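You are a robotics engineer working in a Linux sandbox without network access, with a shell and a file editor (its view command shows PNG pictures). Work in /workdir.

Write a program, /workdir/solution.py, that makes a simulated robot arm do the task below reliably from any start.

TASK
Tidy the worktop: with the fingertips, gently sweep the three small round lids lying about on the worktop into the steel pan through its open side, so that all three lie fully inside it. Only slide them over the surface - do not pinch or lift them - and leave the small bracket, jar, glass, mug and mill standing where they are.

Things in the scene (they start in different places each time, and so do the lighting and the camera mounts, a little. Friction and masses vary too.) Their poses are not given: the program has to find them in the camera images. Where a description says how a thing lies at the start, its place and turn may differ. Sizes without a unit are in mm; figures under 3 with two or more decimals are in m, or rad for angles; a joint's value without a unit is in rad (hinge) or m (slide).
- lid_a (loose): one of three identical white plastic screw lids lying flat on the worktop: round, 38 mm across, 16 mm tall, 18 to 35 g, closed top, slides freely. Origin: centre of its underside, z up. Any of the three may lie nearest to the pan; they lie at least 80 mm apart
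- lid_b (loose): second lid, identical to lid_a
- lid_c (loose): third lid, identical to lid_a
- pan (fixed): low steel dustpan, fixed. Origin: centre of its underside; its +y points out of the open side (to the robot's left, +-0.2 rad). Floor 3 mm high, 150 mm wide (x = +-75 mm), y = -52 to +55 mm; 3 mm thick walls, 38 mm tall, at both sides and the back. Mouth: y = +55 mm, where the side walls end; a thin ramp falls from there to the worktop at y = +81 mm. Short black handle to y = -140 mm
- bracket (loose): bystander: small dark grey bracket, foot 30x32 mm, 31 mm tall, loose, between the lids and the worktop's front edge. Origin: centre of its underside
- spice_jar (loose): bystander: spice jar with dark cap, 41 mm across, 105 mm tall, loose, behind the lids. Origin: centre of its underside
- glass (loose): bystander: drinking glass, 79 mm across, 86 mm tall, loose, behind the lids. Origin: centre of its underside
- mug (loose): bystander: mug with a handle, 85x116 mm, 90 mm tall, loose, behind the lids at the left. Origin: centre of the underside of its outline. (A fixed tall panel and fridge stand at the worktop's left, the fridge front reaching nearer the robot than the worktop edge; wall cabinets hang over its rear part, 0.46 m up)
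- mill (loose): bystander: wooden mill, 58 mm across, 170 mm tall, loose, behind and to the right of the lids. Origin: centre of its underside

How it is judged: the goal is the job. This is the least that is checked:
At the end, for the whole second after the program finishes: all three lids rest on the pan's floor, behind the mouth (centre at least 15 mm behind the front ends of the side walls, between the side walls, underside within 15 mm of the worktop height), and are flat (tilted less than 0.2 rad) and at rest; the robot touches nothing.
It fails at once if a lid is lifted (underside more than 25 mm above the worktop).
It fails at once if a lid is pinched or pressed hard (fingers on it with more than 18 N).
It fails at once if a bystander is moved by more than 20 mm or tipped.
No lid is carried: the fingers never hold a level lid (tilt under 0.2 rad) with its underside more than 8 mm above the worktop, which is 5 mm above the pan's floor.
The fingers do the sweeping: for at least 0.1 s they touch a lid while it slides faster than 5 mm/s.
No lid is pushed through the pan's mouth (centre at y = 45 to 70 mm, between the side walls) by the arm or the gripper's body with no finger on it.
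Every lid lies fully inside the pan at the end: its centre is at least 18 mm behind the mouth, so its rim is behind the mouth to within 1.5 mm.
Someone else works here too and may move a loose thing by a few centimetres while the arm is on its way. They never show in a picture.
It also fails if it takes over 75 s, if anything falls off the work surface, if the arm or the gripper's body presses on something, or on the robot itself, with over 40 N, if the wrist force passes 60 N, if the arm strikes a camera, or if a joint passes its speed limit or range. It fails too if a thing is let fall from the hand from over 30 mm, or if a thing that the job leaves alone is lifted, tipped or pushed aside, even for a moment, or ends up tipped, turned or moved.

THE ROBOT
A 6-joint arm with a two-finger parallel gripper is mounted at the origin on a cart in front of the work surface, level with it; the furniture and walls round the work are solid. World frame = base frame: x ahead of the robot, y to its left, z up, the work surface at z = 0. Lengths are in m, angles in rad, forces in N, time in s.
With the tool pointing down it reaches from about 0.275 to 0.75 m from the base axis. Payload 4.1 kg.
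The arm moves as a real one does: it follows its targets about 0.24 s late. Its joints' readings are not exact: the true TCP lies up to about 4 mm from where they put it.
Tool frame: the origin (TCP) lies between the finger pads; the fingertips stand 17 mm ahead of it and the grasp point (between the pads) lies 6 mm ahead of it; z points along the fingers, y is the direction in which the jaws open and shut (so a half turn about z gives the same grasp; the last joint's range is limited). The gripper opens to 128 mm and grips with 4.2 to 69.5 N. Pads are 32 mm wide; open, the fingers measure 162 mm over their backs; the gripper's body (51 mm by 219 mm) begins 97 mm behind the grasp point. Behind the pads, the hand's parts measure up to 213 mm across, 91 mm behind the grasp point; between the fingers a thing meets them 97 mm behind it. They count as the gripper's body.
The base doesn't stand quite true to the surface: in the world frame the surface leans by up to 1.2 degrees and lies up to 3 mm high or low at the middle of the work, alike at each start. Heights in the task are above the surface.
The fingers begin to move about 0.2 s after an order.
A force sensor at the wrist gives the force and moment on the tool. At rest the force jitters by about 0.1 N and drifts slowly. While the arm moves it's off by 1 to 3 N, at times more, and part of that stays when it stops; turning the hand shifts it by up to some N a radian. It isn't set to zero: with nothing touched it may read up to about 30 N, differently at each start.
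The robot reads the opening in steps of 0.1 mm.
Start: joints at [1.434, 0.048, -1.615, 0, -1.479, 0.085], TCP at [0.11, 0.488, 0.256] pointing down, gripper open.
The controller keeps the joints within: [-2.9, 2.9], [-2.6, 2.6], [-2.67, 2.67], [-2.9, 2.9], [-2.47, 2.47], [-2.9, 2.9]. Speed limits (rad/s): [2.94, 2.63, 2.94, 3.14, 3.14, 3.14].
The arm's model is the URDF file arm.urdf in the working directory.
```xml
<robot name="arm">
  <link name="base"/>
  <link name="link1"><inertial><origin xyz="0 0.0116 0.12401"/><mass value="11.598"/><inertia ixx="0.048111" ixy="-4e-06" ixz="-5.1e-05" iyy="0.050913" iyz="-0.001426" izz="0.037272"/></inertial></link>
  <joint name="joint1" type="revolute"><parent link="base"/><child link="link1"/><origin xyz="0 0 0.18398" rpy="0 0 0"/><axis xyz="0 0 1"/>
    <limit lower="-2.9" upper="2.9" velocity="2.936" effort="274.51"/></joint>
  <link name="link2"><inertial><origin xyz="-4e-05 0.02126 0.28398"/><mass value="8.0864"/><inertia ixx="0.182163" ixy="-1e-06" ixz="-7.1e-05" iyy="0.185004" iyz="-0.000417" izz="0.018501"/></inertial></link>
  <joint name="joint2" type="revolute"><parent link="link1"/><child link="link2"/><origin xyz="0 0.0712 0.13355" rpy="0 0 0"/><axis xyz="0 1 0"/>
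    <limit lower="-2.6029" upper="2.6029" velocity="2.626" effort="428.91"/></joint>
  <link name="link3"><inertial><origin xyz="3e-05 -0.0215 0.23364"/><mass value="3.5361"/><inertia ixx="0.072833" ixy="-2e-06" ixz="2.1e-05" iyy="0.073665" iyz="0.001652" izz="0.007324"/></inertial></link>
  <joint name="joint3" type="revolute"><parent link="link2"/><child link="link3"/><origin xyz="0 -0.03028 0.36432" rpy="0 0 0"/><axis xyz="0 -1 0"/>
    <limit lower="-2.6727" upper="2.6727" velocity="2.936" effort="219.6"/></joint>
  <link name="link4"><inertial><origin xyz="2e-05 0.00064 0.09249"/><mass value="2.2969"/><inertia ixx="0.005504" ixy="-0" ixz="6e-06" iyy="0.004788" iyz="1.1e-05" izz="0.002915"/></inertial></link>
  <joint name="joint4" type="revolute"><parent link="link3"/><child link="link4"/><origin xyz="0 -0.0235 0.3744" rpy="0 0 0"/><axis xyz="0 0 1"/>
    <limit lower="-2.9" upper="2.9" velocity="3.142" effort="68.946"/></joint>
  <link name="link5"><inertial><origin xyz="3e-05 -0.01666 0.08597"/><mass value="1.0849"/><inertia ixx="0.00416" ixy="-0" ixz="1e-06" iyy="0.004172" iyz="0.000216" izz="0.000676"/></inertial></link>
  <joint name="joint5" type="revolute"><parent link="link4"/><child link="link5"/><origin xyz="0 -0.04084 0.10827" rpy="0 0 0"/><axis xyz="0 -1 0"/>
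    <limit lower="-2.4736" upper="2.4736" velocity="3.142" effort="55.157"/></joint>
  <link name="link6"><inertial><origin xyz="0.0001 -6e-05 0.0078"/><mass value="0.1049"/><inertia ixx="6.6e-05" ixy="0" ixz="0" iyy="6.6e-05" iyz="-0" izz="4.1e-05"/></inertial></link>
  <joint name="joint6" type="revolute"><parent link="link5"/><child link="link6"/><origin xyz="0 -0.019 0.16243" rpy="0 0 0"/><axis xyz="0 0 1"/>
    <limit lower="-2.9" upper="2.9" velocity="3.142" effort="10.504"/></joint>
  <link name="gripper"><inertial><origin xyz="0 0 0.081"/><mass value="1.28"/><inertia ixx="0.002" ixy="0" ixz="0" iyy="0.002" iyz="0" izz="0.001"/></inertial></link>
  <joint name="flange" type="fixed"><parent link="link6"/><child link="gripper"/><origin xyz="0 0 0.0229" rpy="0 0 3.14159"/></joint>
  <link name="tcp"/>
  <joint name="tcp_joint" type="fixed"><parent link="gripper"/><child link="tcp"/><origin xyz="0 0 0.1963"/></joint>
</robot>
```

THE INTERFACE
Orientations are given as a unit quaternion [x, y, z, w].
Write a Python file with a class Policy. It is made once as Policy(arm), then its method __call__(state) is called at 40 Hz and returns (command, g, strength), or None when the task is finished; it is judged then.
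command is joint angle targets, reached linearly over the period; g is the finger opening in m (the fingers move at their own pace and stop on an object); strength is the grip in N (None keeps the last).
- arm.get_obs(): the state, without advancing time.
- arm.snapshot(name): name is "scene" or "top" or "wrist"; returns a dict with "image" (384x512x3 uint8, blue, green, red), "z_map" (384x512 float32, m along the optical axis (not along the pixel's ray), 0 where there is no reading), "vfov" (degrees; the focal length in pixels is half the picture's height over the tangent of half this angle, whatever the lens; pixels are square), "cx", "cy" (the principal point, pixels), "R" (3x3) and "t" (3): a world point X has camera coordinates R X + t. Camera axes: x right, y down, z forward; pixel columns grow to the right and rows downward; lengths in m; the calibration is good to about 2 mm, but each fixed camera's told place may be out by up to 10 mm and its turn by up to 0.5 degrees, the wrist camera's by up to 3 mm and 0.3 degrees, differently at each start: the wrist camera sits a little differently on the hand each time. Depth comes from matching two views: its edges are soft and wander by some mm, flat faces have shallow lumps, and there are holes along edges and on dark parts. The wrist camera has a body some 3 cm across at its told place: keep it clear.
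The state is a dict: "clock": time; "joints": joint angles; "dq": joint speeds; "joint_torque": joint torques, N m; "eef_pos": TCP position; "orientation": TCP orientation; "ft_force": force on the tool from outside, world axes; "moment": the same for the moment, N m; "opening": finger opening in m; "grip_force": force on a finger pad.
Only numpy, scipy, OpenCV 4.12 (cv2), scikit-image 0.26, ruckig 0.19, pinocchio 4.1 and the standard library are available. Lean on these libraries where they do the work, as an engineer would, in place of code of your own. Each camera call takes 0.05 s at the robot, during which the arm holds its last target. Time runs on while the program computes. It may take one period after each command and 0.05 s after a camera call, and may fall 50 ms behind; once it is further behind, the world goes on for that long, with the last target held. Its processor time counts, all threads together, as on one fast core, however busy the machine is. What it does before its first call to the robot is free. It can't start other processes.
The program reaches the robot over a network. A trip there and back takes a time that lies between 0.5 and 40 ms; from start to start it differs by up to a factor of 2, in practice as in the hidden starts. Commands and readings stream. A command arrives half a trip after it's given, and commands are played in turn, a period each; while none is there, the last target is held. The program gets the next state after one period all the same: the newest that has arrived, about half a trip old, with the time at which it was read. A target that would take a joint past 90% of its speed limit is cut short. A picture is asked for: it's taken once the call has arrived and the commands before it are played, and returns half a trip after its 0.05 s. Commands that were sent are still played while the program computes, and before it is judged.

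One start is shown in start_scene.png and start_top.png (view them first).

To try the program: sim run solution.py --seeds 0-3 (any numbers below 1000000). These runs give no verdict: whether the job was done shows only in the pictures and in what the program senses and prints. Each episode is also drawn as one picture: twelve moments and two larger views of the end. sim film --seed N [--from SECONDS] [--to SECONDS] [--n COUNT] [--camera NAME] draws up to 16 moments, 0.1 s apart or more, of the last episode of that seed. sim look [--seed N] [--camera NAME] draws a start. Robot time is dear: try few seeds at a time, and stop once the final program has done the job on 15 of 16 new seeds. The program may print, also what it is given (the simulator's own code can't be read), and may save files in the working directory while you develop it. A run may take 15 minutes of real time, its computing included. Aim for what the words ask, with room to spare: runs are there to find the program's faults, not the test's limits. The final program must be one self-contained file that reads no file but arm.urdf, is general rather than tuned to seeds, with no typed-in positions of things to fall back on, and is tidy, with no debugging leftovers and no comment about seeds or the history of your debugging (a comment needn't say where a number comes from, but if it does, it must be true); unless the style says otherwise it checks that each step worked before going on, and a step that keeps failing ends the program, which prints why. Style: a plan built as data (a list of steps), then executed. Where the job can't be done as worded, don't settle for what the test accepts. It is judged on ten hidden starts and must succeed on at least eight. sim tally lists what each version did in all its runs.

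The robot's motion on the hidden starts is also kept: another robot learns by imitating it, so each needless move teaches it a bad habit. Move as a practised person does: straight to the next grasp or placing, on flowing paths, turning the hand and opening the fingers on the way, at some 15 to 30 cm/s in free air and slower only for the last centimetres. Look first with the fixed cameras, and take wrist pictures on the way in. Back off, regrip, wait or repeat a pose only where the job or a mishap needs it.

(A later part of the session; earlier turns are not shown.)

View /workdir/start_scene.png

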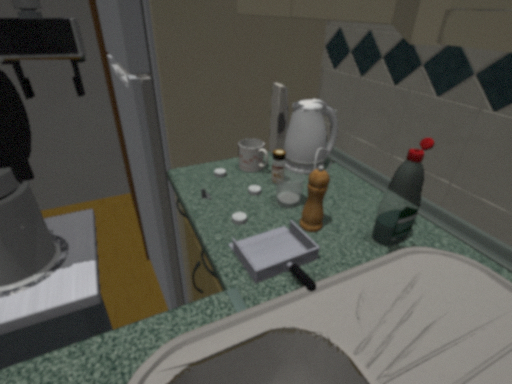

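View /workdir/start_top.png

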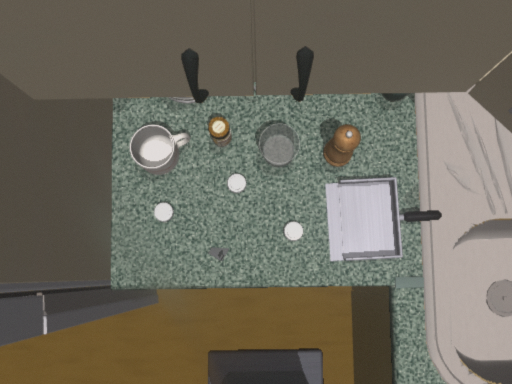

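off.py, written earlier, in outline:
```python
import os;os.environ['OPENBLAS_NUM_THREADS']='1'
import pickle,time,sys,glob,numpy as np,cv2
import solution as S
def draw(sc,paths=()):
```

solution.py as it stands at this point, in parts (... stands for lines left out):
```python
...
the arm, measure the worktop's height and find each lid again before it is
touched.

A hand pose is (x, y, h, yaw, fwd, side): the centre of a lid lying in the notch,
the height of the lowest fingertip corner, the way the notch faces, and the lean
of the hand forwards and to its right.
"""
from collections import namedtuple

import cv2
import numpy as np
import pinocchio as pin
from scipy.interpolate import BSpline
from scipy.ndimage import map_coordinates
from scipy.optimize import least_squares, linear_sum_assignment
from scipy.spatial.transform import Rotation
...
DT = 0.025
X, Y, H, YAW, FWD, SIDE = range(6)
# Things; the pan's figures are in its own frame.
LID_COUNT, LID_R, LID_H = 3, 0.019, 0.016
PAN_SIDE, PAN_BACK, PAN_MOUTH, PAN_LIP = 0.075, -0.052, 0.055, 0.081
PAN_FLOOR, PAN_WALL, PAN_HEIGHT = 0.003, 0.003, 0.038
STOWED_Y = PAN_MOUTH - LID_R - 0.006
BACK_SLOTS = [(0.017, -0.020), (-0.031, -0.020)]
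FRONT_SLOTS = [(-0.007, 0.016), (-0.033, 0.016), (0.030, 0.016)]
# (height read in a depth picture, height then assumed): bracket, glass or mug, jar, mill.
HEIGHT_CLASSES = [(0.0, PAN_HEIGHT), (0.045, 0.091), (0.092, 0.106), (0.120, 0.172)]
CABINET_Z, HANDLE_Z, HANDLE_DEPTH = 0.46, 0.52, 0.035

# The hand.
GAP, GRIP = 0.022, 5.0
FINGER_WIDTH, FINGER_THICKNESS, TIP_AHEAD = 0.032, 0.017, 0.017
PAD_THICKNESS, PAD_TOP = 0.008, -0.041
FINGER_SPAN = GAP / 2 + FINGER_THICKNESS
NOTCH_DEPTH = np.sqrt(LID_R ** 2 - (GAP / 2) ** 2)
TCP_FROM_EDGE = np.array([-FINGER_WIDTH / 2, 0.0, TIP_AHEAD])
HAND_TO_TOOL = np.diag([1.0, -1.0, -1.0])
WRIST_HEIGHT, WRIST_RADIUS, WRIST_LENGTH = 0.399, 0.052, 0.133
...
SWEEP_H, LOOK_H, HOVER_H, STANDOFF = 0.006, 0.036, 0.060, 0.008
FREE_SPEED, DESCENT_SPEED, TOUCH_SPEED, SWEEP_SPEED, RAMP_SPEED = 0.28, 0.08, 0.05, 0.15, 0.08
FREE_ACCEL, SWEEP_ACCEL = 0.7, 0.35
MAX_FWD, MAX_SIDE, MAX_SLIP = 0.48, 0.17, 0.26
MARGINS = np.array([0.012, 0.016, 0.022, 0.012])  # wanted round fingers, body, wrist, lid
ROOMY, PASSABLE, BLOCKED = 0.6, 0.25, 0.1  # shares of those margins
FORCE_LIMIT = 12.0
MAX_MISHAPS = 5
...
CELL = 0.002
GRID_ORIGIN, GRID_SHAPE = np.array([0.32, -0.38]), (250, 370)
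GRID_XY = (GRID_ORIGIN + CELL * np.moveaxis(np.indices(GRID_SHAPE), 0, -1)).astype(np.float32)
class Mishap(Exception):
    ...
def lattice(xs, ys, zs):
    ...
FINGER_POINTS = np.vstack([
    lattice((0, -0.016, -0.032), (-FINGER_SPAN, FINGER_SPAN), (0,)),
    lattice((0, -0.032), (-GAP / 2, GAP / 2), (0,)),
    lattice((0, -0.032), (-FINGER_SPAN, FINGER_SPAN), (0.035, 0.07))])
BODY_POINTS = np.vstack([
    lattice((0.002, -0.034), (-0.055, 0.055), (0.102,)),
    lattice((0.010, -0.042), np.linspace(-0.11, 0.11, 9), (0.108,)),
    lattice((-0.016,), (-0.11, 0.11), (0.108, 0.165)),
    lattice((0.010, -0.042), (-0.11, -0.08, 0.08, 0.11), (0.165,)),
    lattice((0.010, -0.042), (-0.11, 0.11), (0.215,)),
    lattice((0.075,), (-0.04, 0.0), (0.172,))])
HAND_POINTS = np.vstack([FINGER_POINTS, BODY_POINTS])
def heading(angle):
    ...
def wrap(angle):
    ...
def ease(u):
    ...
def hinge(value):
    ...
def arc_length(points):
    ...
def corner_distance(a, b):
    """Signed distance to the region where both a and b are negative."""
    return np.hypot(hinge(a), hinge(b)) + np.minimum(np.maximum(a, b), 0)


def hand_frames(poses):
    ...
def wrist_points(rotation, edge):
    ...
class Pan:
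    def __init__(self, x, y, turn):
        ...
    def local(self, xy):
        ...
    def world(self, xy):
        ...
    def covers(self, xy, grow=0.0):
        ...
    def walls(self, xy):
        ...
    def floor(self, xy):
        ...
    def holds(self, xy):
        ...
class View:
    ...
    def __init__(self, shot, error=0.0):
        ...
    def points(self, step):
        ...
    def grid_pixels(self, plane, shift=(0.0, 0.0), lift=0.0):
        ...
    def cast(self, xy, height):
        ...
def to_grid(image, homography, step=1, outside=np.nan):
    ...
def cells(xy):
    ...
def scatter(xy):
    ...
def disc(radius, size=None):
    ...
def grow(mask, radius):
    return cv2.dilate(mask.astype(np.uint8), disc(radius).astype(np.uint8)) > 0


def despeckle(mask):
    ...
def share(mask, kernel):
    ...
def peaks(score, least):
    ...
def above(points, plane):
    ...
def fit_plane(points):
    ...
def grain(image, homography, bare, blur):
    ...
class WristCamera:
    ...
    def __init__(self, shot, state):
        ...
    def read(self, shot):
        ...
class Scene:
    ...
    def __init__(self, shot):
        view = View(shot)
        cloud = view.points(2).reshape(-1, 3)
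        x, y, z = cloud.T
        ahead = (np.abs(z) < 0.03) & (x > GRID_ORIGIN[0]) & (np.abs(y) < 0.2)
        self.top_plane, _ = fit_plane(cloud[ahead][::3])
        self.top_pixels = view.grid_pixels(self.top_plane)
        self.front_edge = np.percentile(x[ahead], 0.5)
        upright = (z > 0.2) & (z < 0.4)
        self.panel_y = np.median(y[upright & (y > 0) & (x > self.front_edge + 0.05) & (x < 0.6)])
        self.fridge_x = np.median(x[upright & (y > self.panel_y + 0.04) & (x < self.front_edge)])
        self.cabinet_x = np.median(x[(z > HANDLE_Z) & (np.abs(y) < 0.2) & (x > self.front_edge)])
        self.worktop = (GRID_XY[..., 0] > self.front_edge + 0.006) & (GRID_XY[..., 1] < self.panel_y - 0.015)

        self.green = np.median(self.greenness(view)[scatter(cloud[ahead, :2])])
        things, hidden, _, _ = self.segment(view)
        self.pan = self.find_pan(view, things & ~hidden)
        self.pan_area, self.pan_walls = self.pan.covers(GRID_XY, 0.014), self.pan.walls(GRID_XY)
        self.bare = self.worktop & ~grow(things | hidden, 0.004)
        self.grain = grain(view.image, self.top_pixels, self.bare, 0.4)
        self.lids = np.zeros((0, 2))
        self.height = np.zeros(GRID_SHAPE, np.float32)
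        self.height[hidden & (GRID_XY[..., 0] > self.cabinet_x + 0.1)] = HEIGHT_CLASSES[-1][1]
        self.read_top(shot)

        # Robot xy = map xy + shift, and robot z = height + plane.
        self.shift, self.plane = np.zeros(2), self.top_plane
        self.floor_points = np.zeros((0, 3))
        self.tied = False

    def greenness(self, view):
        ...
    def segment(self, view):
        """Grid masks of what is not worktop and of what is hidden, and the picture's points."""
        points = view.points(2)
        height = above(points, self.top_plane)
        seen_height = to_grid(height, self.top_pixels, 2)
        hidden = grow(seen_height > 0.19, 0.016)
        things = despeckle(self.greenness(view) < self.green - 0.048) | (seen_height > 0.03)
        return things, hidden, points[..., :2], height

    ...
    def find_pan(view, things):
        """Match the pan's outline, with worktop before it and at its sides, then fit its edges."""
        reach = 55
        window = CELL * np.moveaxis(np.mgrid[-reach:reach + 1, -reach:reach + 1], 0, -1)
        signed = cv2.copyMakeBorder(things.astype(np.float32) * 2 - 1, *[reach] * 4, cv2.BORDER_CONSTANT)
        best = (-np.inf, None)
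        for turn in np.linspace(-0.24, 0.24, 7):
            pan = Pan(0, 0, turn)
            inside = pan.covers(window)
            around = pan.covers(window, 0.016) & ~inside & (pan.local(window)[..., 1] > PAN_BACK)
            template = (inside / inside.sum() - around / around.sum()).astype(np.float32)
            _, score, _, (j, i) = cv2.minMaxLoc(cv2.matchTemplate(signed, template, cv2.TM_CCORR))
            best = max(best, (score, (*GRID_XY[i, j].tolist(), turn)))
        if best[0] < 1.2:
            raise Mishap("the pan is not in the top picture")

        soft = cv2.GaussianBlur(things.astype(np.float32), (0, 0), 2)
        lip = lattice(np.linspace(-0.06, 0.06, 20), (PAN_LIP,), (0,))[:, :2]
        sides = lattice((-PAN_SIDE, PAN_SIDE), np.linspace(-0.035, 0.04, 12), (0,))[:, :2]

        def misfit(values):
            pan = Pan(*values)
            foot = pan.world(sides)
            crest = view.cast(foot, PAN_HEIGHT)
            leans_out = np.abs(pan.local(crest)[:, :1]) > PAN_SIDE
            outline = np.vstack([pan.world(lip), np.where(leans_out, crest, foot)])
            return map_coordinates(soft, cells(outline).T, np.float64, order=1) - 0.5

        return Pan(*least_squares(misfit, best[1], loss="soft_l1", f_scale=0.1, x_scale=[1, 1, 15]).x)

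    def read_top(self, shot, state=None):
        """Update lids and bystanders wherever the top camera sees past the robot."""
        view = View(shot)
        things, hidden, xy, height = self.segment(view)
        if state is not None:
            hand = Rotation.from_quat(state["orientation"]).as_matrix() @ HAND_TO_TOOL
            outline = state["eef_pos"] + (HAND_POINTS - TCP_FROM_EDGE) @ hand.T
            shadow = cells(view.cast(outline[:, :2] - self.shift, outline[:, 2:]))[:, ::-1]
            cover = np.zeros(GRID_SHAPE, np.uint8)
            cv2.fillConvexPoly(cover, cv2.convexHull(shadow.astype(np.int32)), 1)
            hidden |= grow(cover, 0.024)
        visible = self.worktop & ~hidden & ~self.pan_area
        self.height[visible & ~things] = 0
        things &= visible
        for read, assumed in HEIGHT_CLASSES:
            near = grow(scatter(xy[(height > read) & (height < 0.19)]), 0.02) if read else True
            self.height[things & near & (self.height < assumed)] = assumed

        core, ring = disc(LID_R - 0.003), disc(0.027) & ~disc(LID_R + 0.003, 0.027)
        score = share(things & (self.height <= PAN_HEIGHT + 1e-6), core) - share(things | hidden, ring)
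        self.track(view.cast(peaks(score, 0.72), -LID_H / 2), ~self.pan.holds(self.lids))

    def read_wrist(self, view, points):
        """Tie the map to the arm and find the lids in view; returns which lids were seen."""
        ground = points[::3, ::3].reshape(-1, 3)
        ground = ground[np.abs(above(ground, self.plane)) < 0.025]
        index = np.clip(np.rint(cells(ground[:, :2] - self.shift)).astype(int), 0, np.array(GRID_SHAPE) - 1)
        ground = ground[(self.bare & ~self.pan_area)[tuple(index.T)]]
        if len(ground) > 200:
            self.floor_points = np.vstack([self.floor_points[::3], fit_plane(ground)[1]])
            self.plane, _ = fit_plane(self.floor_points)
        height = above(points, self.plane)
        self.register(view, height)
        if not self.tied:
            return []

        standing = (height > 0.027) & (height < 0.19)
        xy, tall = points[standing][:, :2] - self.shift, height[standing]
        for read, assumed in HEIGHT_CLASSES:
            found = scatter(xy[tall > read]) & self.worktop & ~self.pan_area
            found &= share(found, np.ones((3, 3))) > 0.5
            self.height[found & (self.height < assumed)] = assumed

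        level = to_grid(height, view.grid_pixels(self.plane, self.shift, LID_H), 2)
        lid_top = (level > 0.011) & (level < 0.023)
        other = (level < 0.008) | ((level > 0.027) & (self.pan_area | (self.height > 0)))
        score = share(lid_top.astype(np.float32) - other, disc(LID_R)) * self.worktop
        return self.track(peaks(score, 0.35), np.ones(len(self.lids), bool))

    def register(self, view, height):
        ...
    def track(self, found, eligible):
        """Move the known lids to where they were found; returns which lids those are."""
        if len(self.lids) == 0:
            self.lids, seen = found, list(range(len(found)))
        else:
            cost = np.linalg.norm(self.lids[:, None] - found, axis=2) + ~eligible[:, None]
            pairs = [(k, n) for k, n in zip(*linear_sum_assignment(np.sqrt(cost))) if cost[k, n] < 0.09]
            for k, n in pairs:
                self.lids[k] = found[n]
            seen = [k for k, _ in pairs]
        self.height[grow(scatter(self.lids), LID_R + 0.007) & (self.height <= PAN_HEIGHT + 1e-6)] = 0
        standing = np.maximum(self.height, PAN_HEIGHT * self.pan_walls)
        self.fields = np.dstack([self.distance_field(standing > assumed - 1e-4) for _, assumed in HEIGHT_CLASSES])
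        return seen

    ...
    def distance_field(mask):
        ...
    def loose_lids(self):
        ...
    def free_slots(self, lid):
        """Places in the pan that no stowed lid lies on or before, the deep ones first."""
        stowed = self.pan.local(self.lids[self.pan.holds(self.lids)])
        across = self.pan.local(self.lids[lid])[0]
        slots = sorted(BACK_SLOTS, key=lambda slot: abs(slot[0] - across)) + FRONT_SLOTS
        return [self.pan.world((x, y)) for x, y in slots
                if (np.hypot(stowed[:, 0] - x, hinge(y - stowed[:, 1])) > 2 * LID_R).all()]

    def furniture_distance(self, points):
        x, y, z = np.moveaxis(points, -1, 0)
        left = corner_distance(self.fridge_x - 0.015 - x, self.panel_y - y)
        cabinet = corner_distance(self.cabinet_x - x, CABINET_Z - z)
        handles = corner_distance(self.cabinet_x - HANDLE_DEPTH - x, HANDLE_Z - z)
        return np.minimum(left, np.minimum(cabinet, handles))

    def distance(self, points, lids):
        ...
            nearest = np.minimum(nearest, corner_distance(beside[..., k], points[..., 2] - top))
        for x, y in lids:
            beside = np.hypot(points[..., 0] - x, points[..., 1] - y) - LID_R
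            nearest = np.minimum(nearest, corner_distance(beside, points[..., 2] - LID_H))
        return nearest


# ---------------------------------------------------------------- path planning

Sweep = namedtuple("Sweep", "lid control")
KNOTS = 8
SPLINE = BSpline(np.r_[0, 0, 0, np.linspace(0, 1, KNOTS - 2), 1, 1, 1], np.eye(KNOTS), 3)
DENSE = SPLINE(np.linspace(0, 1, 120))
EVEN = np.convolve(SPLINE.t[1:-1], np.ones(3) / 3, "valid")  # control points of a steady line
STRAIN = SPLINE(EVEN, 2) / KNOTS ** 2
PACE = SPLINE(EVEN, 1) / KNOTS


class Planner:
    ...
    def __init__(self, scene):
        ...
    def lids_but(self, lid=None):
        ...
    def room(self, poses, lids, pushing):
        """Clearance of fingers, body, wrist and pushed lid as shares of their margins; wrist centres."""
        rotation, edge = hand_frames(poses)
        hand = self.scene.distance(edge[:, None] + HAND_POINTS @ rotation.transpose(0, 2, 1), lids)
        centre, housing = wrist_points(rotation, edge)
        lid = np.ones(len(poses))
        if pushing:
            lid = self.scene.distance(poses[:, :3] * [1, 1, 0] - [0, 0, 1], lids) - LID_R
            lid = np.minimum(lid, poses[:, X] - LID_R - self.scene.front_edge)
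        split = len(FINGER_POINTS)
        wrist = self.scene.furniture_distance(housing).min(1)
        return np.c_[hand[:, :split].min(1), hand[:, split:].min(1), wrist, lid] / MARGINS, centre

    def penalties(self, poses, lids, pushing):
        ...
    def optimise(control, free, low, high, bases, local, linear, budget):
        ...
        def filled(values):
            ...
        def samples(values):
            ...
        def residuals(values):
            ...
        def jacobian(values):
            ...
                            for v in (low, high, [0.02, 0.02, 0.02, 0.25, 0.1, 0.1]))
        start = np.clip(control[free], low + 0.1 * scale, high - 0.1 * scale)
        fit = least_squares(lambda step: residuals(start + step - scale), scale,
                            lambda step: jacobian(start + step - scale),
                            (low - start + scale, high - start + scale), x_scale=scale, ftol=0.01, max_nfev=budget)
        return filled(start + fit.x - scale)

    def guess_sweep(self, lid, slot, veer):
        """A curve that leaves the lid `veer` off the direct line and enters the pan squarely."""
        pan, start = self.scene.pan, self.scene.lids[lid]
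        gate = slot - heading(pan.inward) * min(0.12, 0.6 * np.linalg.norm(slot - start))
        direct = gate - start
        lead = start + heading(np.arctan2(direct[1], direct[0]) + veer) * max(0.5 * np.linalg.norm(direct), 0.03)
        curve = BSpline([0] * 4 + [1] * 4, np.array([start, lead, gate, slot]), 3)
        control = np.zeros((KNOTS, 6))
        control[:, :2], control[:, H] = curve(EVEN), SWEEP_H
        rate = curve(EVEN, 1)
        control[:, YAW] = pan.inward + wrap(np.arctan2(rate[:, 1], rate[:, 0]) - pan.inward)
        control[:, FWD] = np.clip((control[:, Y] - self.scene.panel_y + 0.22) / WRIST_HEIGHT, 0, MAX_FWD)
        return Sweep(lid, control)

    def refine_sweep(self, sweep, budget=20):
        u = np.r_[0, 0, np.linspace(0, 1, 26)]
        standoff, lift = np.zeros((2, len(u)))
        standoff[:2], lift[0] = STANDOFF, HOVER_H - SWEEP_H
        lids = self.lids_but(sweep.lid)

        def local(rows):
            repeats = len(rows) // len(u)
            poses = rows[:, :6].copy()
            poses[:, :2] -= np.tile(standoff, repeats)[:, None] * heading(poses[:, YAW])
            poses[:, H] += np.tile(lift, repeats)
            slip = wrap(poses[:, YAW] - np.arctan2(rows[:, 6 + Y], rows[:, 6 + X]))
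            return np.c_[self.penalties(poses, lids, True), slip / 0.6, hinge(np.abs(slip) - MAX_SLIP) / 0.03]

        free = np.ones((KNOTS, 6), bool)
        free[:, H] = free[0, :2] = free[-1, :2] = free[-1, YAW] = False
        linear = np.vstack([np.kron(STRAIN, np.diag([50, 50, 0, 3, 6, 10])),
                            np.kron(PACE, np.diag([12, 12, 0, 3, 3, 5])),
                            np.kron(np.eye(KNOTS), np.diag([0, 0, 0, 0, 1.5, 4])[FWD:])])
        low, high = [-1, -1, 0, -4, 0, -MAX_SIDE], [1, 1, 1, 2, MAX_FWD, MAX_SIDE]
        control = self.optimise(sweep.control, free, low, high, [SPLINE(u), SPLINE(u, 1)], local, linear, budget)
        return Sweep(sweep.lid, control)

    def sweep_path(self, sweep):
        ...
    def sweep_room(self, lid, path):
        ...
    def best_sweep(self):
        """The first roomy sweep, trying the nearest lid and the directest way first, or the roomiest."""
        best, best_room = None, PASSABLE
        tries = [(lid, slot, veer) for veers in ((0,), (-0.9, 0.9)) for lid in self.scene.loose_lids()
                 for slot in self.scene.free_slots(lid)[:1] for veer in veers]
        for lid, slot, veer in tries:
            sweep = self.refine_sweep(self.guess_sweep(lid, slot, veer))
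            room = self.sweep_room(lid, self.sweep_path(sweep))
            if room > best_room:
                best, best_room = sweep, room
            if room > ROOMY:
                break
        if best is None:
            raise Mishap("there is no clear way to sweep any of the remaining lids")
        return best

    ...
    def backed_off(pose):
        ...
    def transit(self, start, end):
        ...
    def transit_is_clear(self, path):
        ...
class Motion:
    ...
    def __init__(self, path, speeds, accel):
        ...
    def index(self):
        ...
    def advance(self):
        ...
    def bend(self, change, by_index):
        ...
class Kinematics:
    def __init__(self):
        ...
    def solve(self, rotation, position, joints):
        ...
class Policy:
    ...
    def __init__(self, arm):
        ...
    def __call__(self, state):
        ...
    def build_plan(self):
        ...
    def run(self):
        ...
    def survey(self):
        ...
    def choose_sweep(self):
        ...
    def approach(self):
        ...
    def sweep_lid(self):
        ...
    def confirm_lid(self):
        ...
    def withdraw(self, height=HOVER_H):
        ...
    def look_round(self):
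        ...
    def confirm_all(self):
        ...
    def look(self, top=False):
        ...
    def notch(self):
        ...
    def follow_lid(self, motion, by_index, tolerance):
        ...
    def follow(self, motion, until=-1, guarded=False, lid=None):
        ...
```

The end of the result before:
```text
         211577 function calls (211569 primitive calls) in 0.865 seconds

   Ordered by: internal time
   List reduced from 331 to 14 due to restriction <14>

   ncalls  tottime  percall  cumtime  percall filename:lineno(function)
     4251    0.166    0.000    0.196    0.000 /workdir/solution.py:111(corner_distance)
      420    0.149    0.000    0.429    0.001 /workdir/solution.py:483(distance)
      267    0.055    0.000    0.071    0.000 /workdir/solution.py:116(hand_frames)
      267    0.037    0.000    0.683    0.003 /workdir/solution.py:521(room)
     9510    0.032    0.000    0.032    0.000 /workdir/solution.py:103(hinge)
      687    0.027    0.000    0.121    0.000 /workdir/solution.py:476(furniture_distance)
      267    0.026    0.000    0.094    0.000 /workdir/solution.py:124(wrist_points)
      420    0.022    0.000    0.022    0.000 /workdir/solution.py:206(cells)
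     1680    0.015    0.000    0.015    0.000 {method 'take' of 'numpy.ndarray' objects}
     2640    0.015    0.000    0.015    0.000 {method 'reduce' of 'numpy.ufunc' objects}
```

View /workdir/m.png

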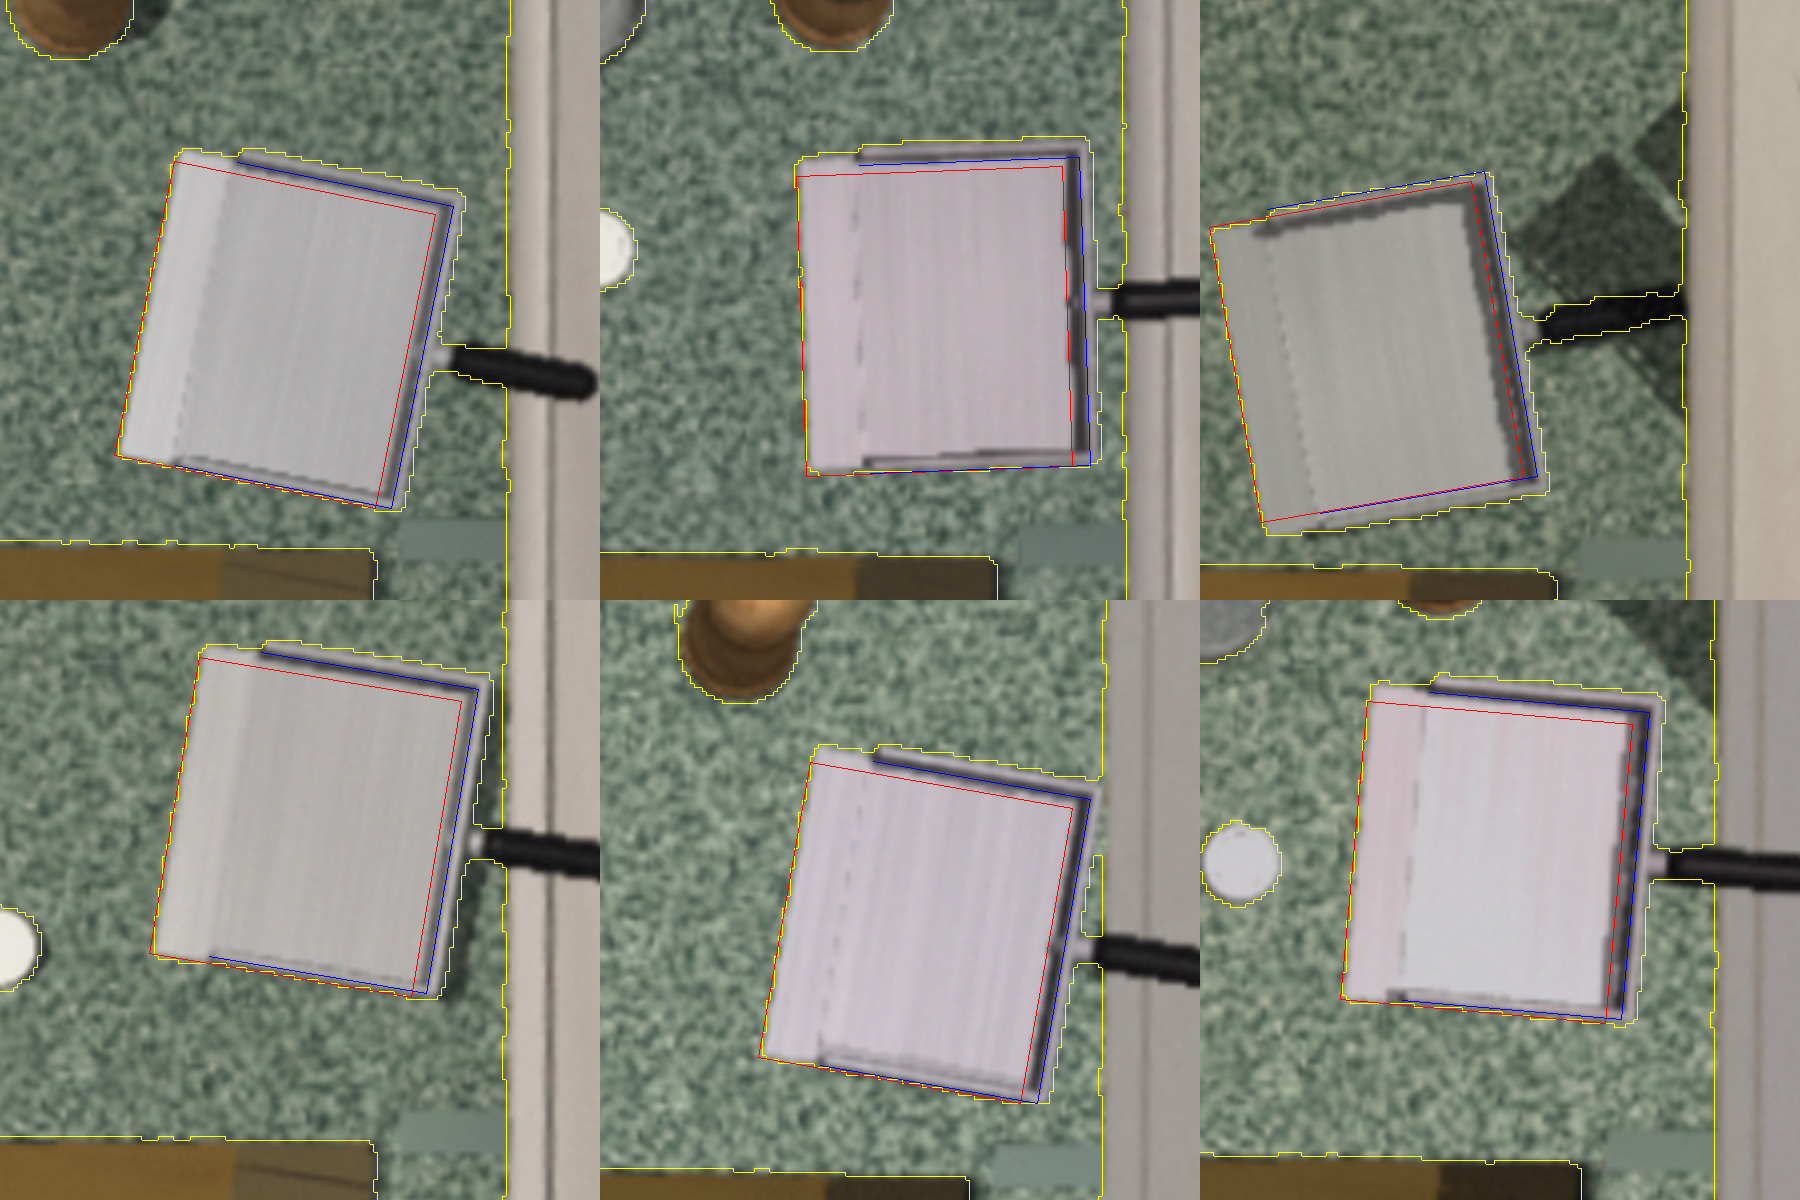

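```bash
cd /workdir; cat > ed.py <<'E'
def rep(*pairs):
    s=open('solution.py').read()
    for a,b in pairs:
        assert s.count(a)==1,(s.count(a),a)
        s=s.replace(a,b)
    open('solution.py','w').write(s)
def between(a,b,new):
    s=open('solution.py').read();i=s.index(a);j=s.index(b,i)
    open('solution.py','w').write(s[:i]+new+s[j:])
E
cat > p.py <<'E'
from ed import *
rep(("np.hypot(hinge(a), hinge(b)) + np.min","np.sqrt(hinge(a) ** 2 + hinge(b) ** 2) + np.min"),
("np.median(x[upright & (y > self.panel_y + 0.04) & (x < self.front_edge)])","np.percentile(x[upright & (y > self.panel_y) & (x > 0)], 2)"),
("""        lip = lattice(np.linspace(-0.06, 0.06, 20), (PAN_LIP,), (0,))[:, :2]
        sides = lattice((-PAN_SIDE, PAN_SIDE), np.linspace(-0.035, 0.04, 12), (0,))[:, :2]
""","""        lip = lattice(np.linspace(-0.06, 0.06, 20), (PAN_LIP + 0.001,), (0,))[:, :2]
        sides = lattice((-1, 1), np.linspace(-0.035, 0.04, 12), (0,))[:, :2]
"""),
("""            pan = Pan(*values)
            foot = pan.world(sides)
""","""            pan, half_width = Pan(*values[:3]), values[3]
            foot = pan.world(sides * [half_width, 1])
"""),
("[:, :1]) > PAN_SIDE","[:, :1]) > half_width"),
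("""        return Pan(*least_squares(misfit, best[1], loss="soft_l1", f_scale=0.1, x_scale=[1, 1, 15]).x)
""","""        start = [*best[1], PAN_SIDE + PAN_WALL]
        return Pan(*least_squares(misfit, start, loss="soft_l1", f_scale=0.2, x_scale=[1, 1, 15, 1]).x[:3])
"""),
("self.pan.covers(GRID_XY, 0.014)","self.pan.covers(GRID_XY, 0.016)"),
("""| (seen_height > 0.03)
""","""| (seen_height > 0.03)
        height[cv2.dilate((height > 0.19).astype(np.uint8), np.ones((9, 9), np.uint8)) > 0] = np.nan
"""),
("""        for read, assumed in HEIGHT_CLASSES:
            near = grow(scatter(xy[(height > read) & (height < 0.19)]), 0.02) if read else True
""","""        for read, assumed, reach in HEIGHT_CLASSES:
            near = grow(scatter(xy[height > read]), reach) if read else True
"""),
("""# (height read in a depth picture, height then assumed): bracket, glass or mug, jar, mill.
HEIGHT_CLASSES = [(0.0, PAN_HEIGHT), (0.045, 0.091), (0.092, 0.106), (0.120, 0.172)]
""","""# (height read in a depth picture, height then assumed, within what reach of the reading)
# for the bracket, the glass or mug, the jar and the mill.
HEIGHT_CLASSES = [(0.0, PAN_HEIGHT, 0.0), (0.045, 0.091, 0.04), (0.095, 0.106, 0.02), (0.130, 0.172, 0.016)]
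TOPS = [assumed for _, assumed, _ in HEIGHT_CLASSES]
"""),
("HEIGHT_CLASSES[-1][1]","TOPS[-1]"),
("""        for read, assumed in HEIGHT_CLASSES:
            found""","""        for read, assumed, _ in HEIGHT_CLASSES:
            found"""),
("np.dstack([self.distance_field(standing > assumed - 1e-4) for _, assumed in HEIGHT_CLASSES])","np.array([self.distance_field(standing > top - 1e-4).ravel() for top in TOPS])"),
("""    return cv2.dilate(mask.astype(np.uint8), disc(radius).astype(np.uint8)) > 0
""","""    return cv2.distanceTransform((~mask).astype(np.uint8), cv2.DIST_L2, 5) <= radius / CELL + 0.1
"""),
("hidden |= grow(cover, 0.024)","hidden |= grow(cover > 0, 0.024)"),
)
between("    def furniture_distance","# ---------------------------------------------------------------- path",'''    def panel_distance(self, points):
        """Distance to one block that encloses the side panel and the fridge."""
        return corner_distance(self.fridge_x - 0.015 - points[..., 0], self.panel_y - points[..., 1])

    def cabinet_distance(self, points):
        x, z = points[..., 0], points[..., 2]
        return np.minimum(corner_distance(self.cabinet_x - x, CABINET_Z - z),
                          corner_distance(self.cabinet_x - HANDLE_DEPTH - x, HANDLE_Z - z))

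    def distance(self, points, lids):
        """Distance from points to the nearest bystander, pan wall, panel or given lid."""
        x, y, z = np.ascontiguousarray(np.moveaxis(points, -1, 0))
        u, v = (np.clip((p - origin) / CELL, 0, size - 1.001)
                for p, origin, size in zip((x, y), GRID_ORIGIN, GRID_SHAPE))
        first = u.astype(int) * GRID_SHAPE[1] + v.astype(int)
        u, v = u - np.floor(u), v - np.floor(v)
        nearest = self.panel_distance(points)
        for field, top in zip(self.fields, TOPS):
            a, b, c, d = (field.take(first + k) for k in (0, 1, GRID_SHAPE[1], GRID_SHAPE[1] + 1))
            beside = (a + (b - a) * v) * (1 - u) + (c + (d - c) * v) * u
            nearest = np.minimum(nearest, corner_distance(beside, z - top))
        for centre in lids:
            beside = np.sqrt((x - centre[0]) ** 2 + (y - centre[1]) ** 2) - LID_R
            nearest = np.minimum(nearest, corner_distance(beside, z - LID_H))
        return nearest


''')
rep(("wrist = self.scene.furniture_distance(housing).min(1)","wrist = np.minimum(self.scene.panel_distance(housing), self.scene.cabinet_distance(housing)).min(1)"))
between("    def guess_sweep","    def refine_sweep",'''    def guess_sweeps(self, lid, slot):
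        """A fan of curves that leave the lid in various ways and enter the pan squarely, best first."""
        scene, start = self.scene, self.scene.lids[lid]
        inward, span = scene.pan.inward, np.linalg.norm(slot - start)
        gate = slot - heading(inward) * min(0.12, 0.6 * span)
        direct = np.arctan2(*(slot - start)[::-1])
        fan = [(veer, reach) for veer in (0, -0.4, 0.4, -0.8, 0.8, -1.2) for reach in (0.25, 0.5)]
        controls = np.zeros((len(fan), KNOTS, 6))
        for control, (veer, reach) in zip(controls, fan):
            lead = start + heading(direct + veer) * min(reach * span, 0.12)
            corners = np.array([start, lead, gate, slot])
            rate = CUBIC(EVEN, 1) @ corners
            control[:, :2], control[:, H] = CUBIC(EVEN) @ corners, SWEEP_H
            control[:, YAW] = inward + wrap(np.arctan2(rate[:, 1], rate[:, 0]) - inward)
        controls[..., FWD] = np.clip((controls[..., Y] - scene.panel_y + 0.22) / WRIST_HEIGHT, 0, MAX_FWD)
        controls[..., SIDE] = np.clip((controls[..., X] - scene.cabinet_x + 0.14) * 2, 0, 0.7 * MAX_SIDE)
        penalties = self.penalties((DENSE[::7] @ controls).reshape(-1, 6), self.lids_but(lid), True)
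        cost = (penalties ** 2).reshape(len(fan), -1).sum(1) + 40 * (np.diff(controls[..., YAW]) ** 2).sum(1)
        return [Sweep(lid, controls[k]) for k in np.argsort(cost)]

''')
between("        best, best_room = None","        if best is None",'''        best, best_room, guesses = None, PASSABLE, {}
        for rank, lid in product(range(4), self.scene.loose_lids()):
            slots = self.scene.free_slots(lid)
            if not slots:
                raise Mishap("there is no free place in the pan")
            if lid not in guesses:
                guesses[lid] = self.guess_sweeps(lid, slots[0])
            sweep = self.refine_sweep(guesses[lid][rank])
            room = self.sweep_room(lid, self.sweep_path(sweep))
            if room > best_room:
                best, best_room = sweep, room
            if room > ROOMY:
                break
''')
rep(("from collections import namedtuple\n","from collections import namedtuple\nfrom itertools import product\n"),
("DENSE = SPLINE","CUBIC = BSpline([0] * 4 + [1] * 4, np.eye(4), 3)\nDENSE = SPLINE"),
("trying the nearest lid and the directest way first, or the roomiest","trying the nearest lid first, or else the roomiest"))
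E
python3 p.py; python3 off.py
```

View /workdir/m.png

```text
data/s0.pkl 0.136 [ 0.471  0.089  0.585  0.199  0.588 -0.006] [ 0.492 -0.21 ] -0.20046859892892654 [0.396 0.319 0.336 0.646]
 lid 0 0.097 0.041 [11.588 31.005 48.695 10.761] [ 6.963 10.631 27.484] start [ 0.471  0.097  0.006 -1.506  0.003  0.   ] maxlean [0.004 0.   ] maxh 0.24
 lid 1 0.097 0.015 [18.626 13.263 21.853 10.603] [ 9.093 18.859 21.853] start [ 0.588  0.207  0.004 -1.9    0.276  0.139] maxlean [0.276 0.142] maxh 0.072
there is no clear way to sweep any of the remaining lids
data/s1.pkl 0.096 [ 0.457  0.191  0.583  0.03   0.533 -0.053] [ 0.504 -0.239] 0.03496013902975004 [0.388 0.313 0.324 0.641]
 lid 2 0.051 0.026 [18.651 15.346 64.084 11.054] [ 6.953 23.256 43.278] start [ 0.535 -0.046  0.006 -1.812  0.001  0.002] maxlean [0.005 0.071] maxh 0.24
 lid 1 0.054 0.035 [13.178 17.886 43.785 11.376] [ 7.771 14.529 21.905] start [ 0.587  0.037  0.005 -2.085  0.099  0.055] maxlean [0.099 0.055] maxh 0.08
 lid 0 0.023 0.014 [11.379 29.357 22.691 20.666] [ 8.903 53.002 22.691] start [ 0.456  0.199  0.006 -1.456  0.216 -0.   ] maxlean [0.216 0.   ] maxh 0.072
data/s2.pkl 0.097 [ 0.467 -0.016  0.501  0.235  0.569  0.009] [ 0.481 -0.155] 0.17327071611111466 [0.383 0.328 0.322 0.635]
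 lid 0 0.041 0.023 [11.389 23.45  79.021 10.838] [ 7.038  5.314 37.204] start [ 0.47  -0.009  0.006 -1.867  0.011 -0.   ] maxlean [0.011 0.   ] maxh 0.24
 lid 1 0.086 0.015 [11.552 20.925 21.927 10.638] [ 9.594 20.925 21.927] start [ 0.501  0.243  0.006 -1.612  0.29   0.014] maxlean [0.29  0.014] maxh 0.072
there is no clear way to sweep any of the remaining lids
data/s3.pkl 0.11 [ 0.458  0.187  0.509  0.008  0.484 -0.055] [ 0.547 -0.225] -0.16831460190851022 [0.396 0.321 0.333 0.646]
 lid 2 0.051 0.027 [11.62  34.981 55.665 10.841] [ 6.986 10.962 37.69 ] start [ 0.479 -0.049  0.006 -0.874  0.005  0.   ] maxlean [0.01 0.  ] maxh 0.24
 lid 1 0.025 0.020 [27.501 15.396 22.047 10.666] [ 6.951 33.523 38.608] start [ 0.506  0.016  0.006 -1.307  0.003  0.001] maxlean [0.019 0.042] maxh 0.072
 lid 0 0.034 0.027 [32.292 17.886 22.596 39.77 ] [ 8.628 15.529 20.937] start [ 0.455  0.195  0.006 -1.236  0.186 -0.001] maxlean [0.186 0.059] maxh 0.06
data/s4.pkl 0.113 [ 0.547  0.155  0.563 -0.033  0.575  0.089] [ 0.495 -0.23 ] -0.17597735427422667 [0.382 0.322 0.321 0.635]
 lid 2 0.188 0.034 [11.265 15.152 46.952 10.799] [ 7.615  9.813 32.614] start [ 0.579  0.096  0.005 -2.181  0.084  0.078] maxlean [0.084 0.078] maxh 0.24
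 lid 0 0.155 0.032 [11.904 16.202 21.933 10.855] [ 7.826 13.463 21.933] start [ 0.549  0.162  0.005 -1.842  0.107  0.051] maxlean [0.107 0.051] maxh 0.107
there is no clear way to sweep any of the remaining lids
data/s5.pkl 0.096 [ 0.484  0.019  0.559  0.12   0.526 -0.075] [ 0.531 -0.215] -0.09019933030914262 [0.39  0.32  0.33  0.642]
 lid 2 0.026 0.042 [13.203 23.08  67.988 10.667] [ 6.962 12.411 38.956] start [ 0.528 -0.068  0.006 -1.788  0.003  0.   ] maxlean [0.003 0.   ] maxh 0.24
 lid 1 0.143 0.017 [12.704 14.203 22.013 10.343] [ 7.092 14.902 22.013] start [ 0.56   0.128  0.005 -1.717  0.021  0.076] maxlean [0.189 0.169] maxh 0.072
 lid 0 0.027 0.022 [16.042 15.645 64.273 42.265] [ 6.931 14.485 57.059] start [ 0.481  0.027  0.006 -1.242  0.001 -0.   ] maxlean [0.007 0.038] maxh 0.072
```

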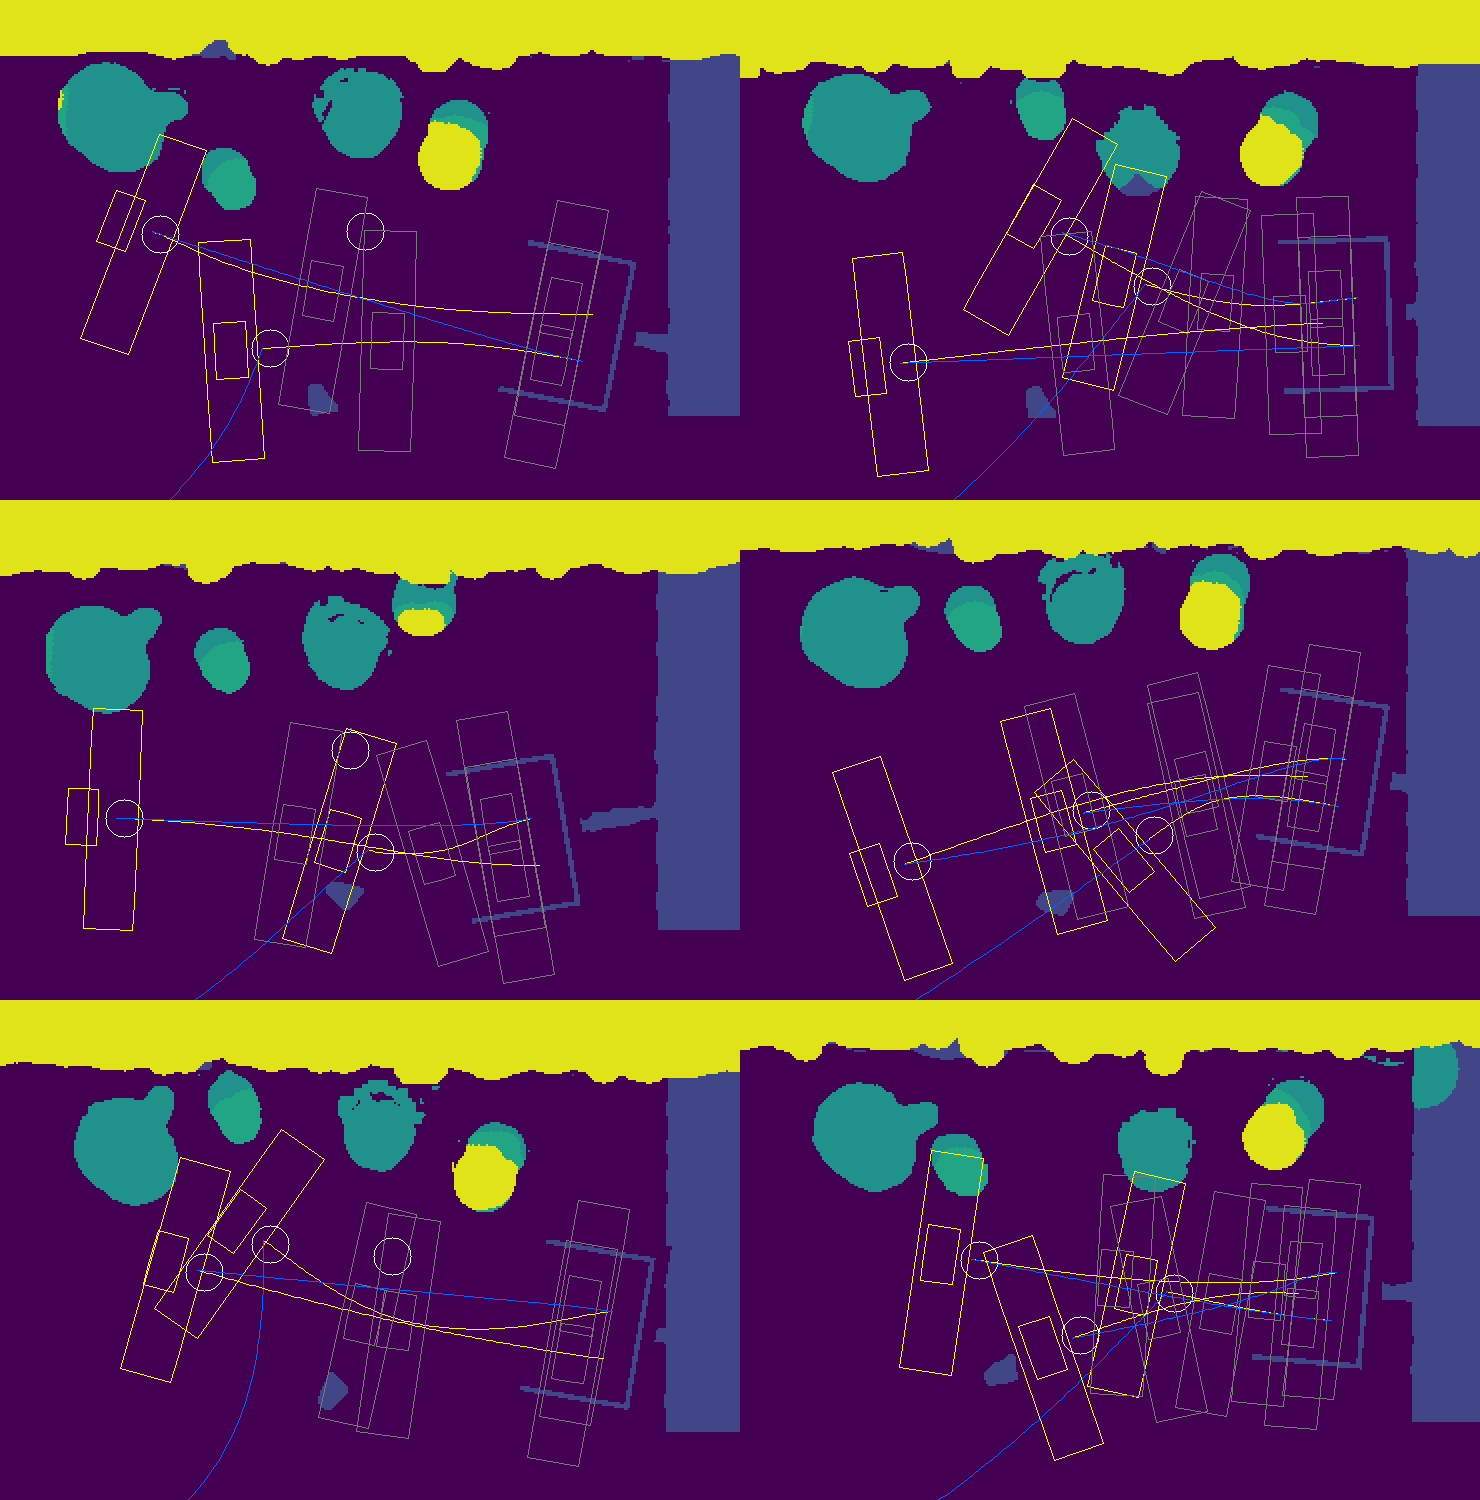

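```bash
cd /workdir; cat > v6.py <<'E'
from off import *
ims=[]
for k,lid in((0,2),(2,2),(4,1)):
    d=pickle.load(open(f'data/s{k}.pkl','rb'));sc=S.Scene(d['top']);pl=S.Planner(sc)
    o=[i for i in range(3) if i!=lid]
    sc.lids[o]=sc.pan.world(S.BACK_SLOTS);paths=[]
    for g in pl.guess_sweeps(lid,sc.free_slots(lid)[0])[:4]:
        sw=pl.refine_sweep(g);p=pl.sweep_path(sw);st=np.diff(p[:,:2],axis=0);slip=S.wrap(p[1:,3]-np.arctan2(st[:,1],st[:,0]))
        r=pl.room(p,[],True)[0]
        print(k,r.min(0)*S.MARGINS*1e3,r.argmin(0),abs(slip).max(),abs(slip).argmax(),g.control[0,3],p[0],abs(p[:,4:]).max(0));paths.append((p,(0,255,255)))
    ims+=[draw(sc,paths[:1]),draw(sc,paths[2:3])]
cv2.imwrite('m.png',np.vstack([np.hstack(ims[i:i+2]) for i in(0,2,4)]))
E
python3 v6.py
```

View /workdir/m.png

```text
0 [ 17.354 -27.755  58.711  35.957] [55 54 46 45] 0.3431277051424737 11 -1.25864368530103 [ 0.585  0.001  0.005 -1.286  0.015  0.08 ] [0.052 0.111]
0 [ 34.911 -29.621  68.016  41.868] [40 35 20 27] 0.24990185312565227 80 -1.658643685301031 [ 0.588  0.002  0.005 -1.646  0.01   0.119] [0.021 0.119]
0 [ 12.069 -28.36   52.672  30.264] [54 54 46 44] 0.31656333496612055 11 -1.25864368530103 [ 0.585  0.001  0.005 -1.275  0.01   0.119] [0.023 0.119]
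0 [ 23.502 -10.789  49.3    33.078] [  0   7   0 101] 0.30232660841504444 49 -2.4586436853010305 [ 0.592  0.     0.004 -2.199  0.01   0.14 ] [0.03 0.14]
2 [ 1.25  26.106 64.776  2.033] [ 7 10  0  1] 0.2557808459001798 42 -2.1484486830207317 [ 0.571  0.017  0.005 -1.8    0.016  0.106] [0.022 0.106]
2 [ 4.502 20.617 39.358  1.671] [7 0 0 0] 0.25981464008118094 20 -2.1484486830207308 [ 0.571  0.017  0.006 -1.852  0.041  0.037] [0.041 0.073]
2 [ 1.948 25.28  63.623  2.246] [25 27 40  4] 0.22726524440957707 4 -1.7484486830207315 [ 0.57   0.017  0.005 -1.744  0.01   0.119] [0.01  0.119]
2 [-0.051 22.029 55.604  2.093] [15 32 38  5] 0.22024445985629226 4 -1.3484486830207312 [ 0.567  0.017  0.005 -1.348  0.01   0.119] [0.01  0.119]
4 [24.168 -2.451 53.789 32.375] [  0   3   0 101] 0.29405768337670324 19 -2.753859777932269 [ 0.569 -0.028  0.004 -2.474  0.017  0.17 ] [0.054 0.17 ]
4 [ 24.16  -20.093  67.739  31.072] [57 58 38 40] 0.26876855606419703 95 -1.1538597779322697 [ 0.56  -0.025  0.005 -1.107  0.009  0.109] [0.02  0.109]
4 [21.318  3.532 69.01  29.775] [75 12  0 62] 0.2878022627801271 12 -2.3538597779322687 [ 0.568 -0.026  0.004 -2.176  0.001  0.163] [0.026 0.163]
4 [ 25.578 -20.336  63.3    33.755] [47 60 44 44] 0.2857640812799218 94 -1.5538597779322691 [ 0.561 -0.025  0.005 -1.243  0.009  0.071] [0.019 0.093]
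```

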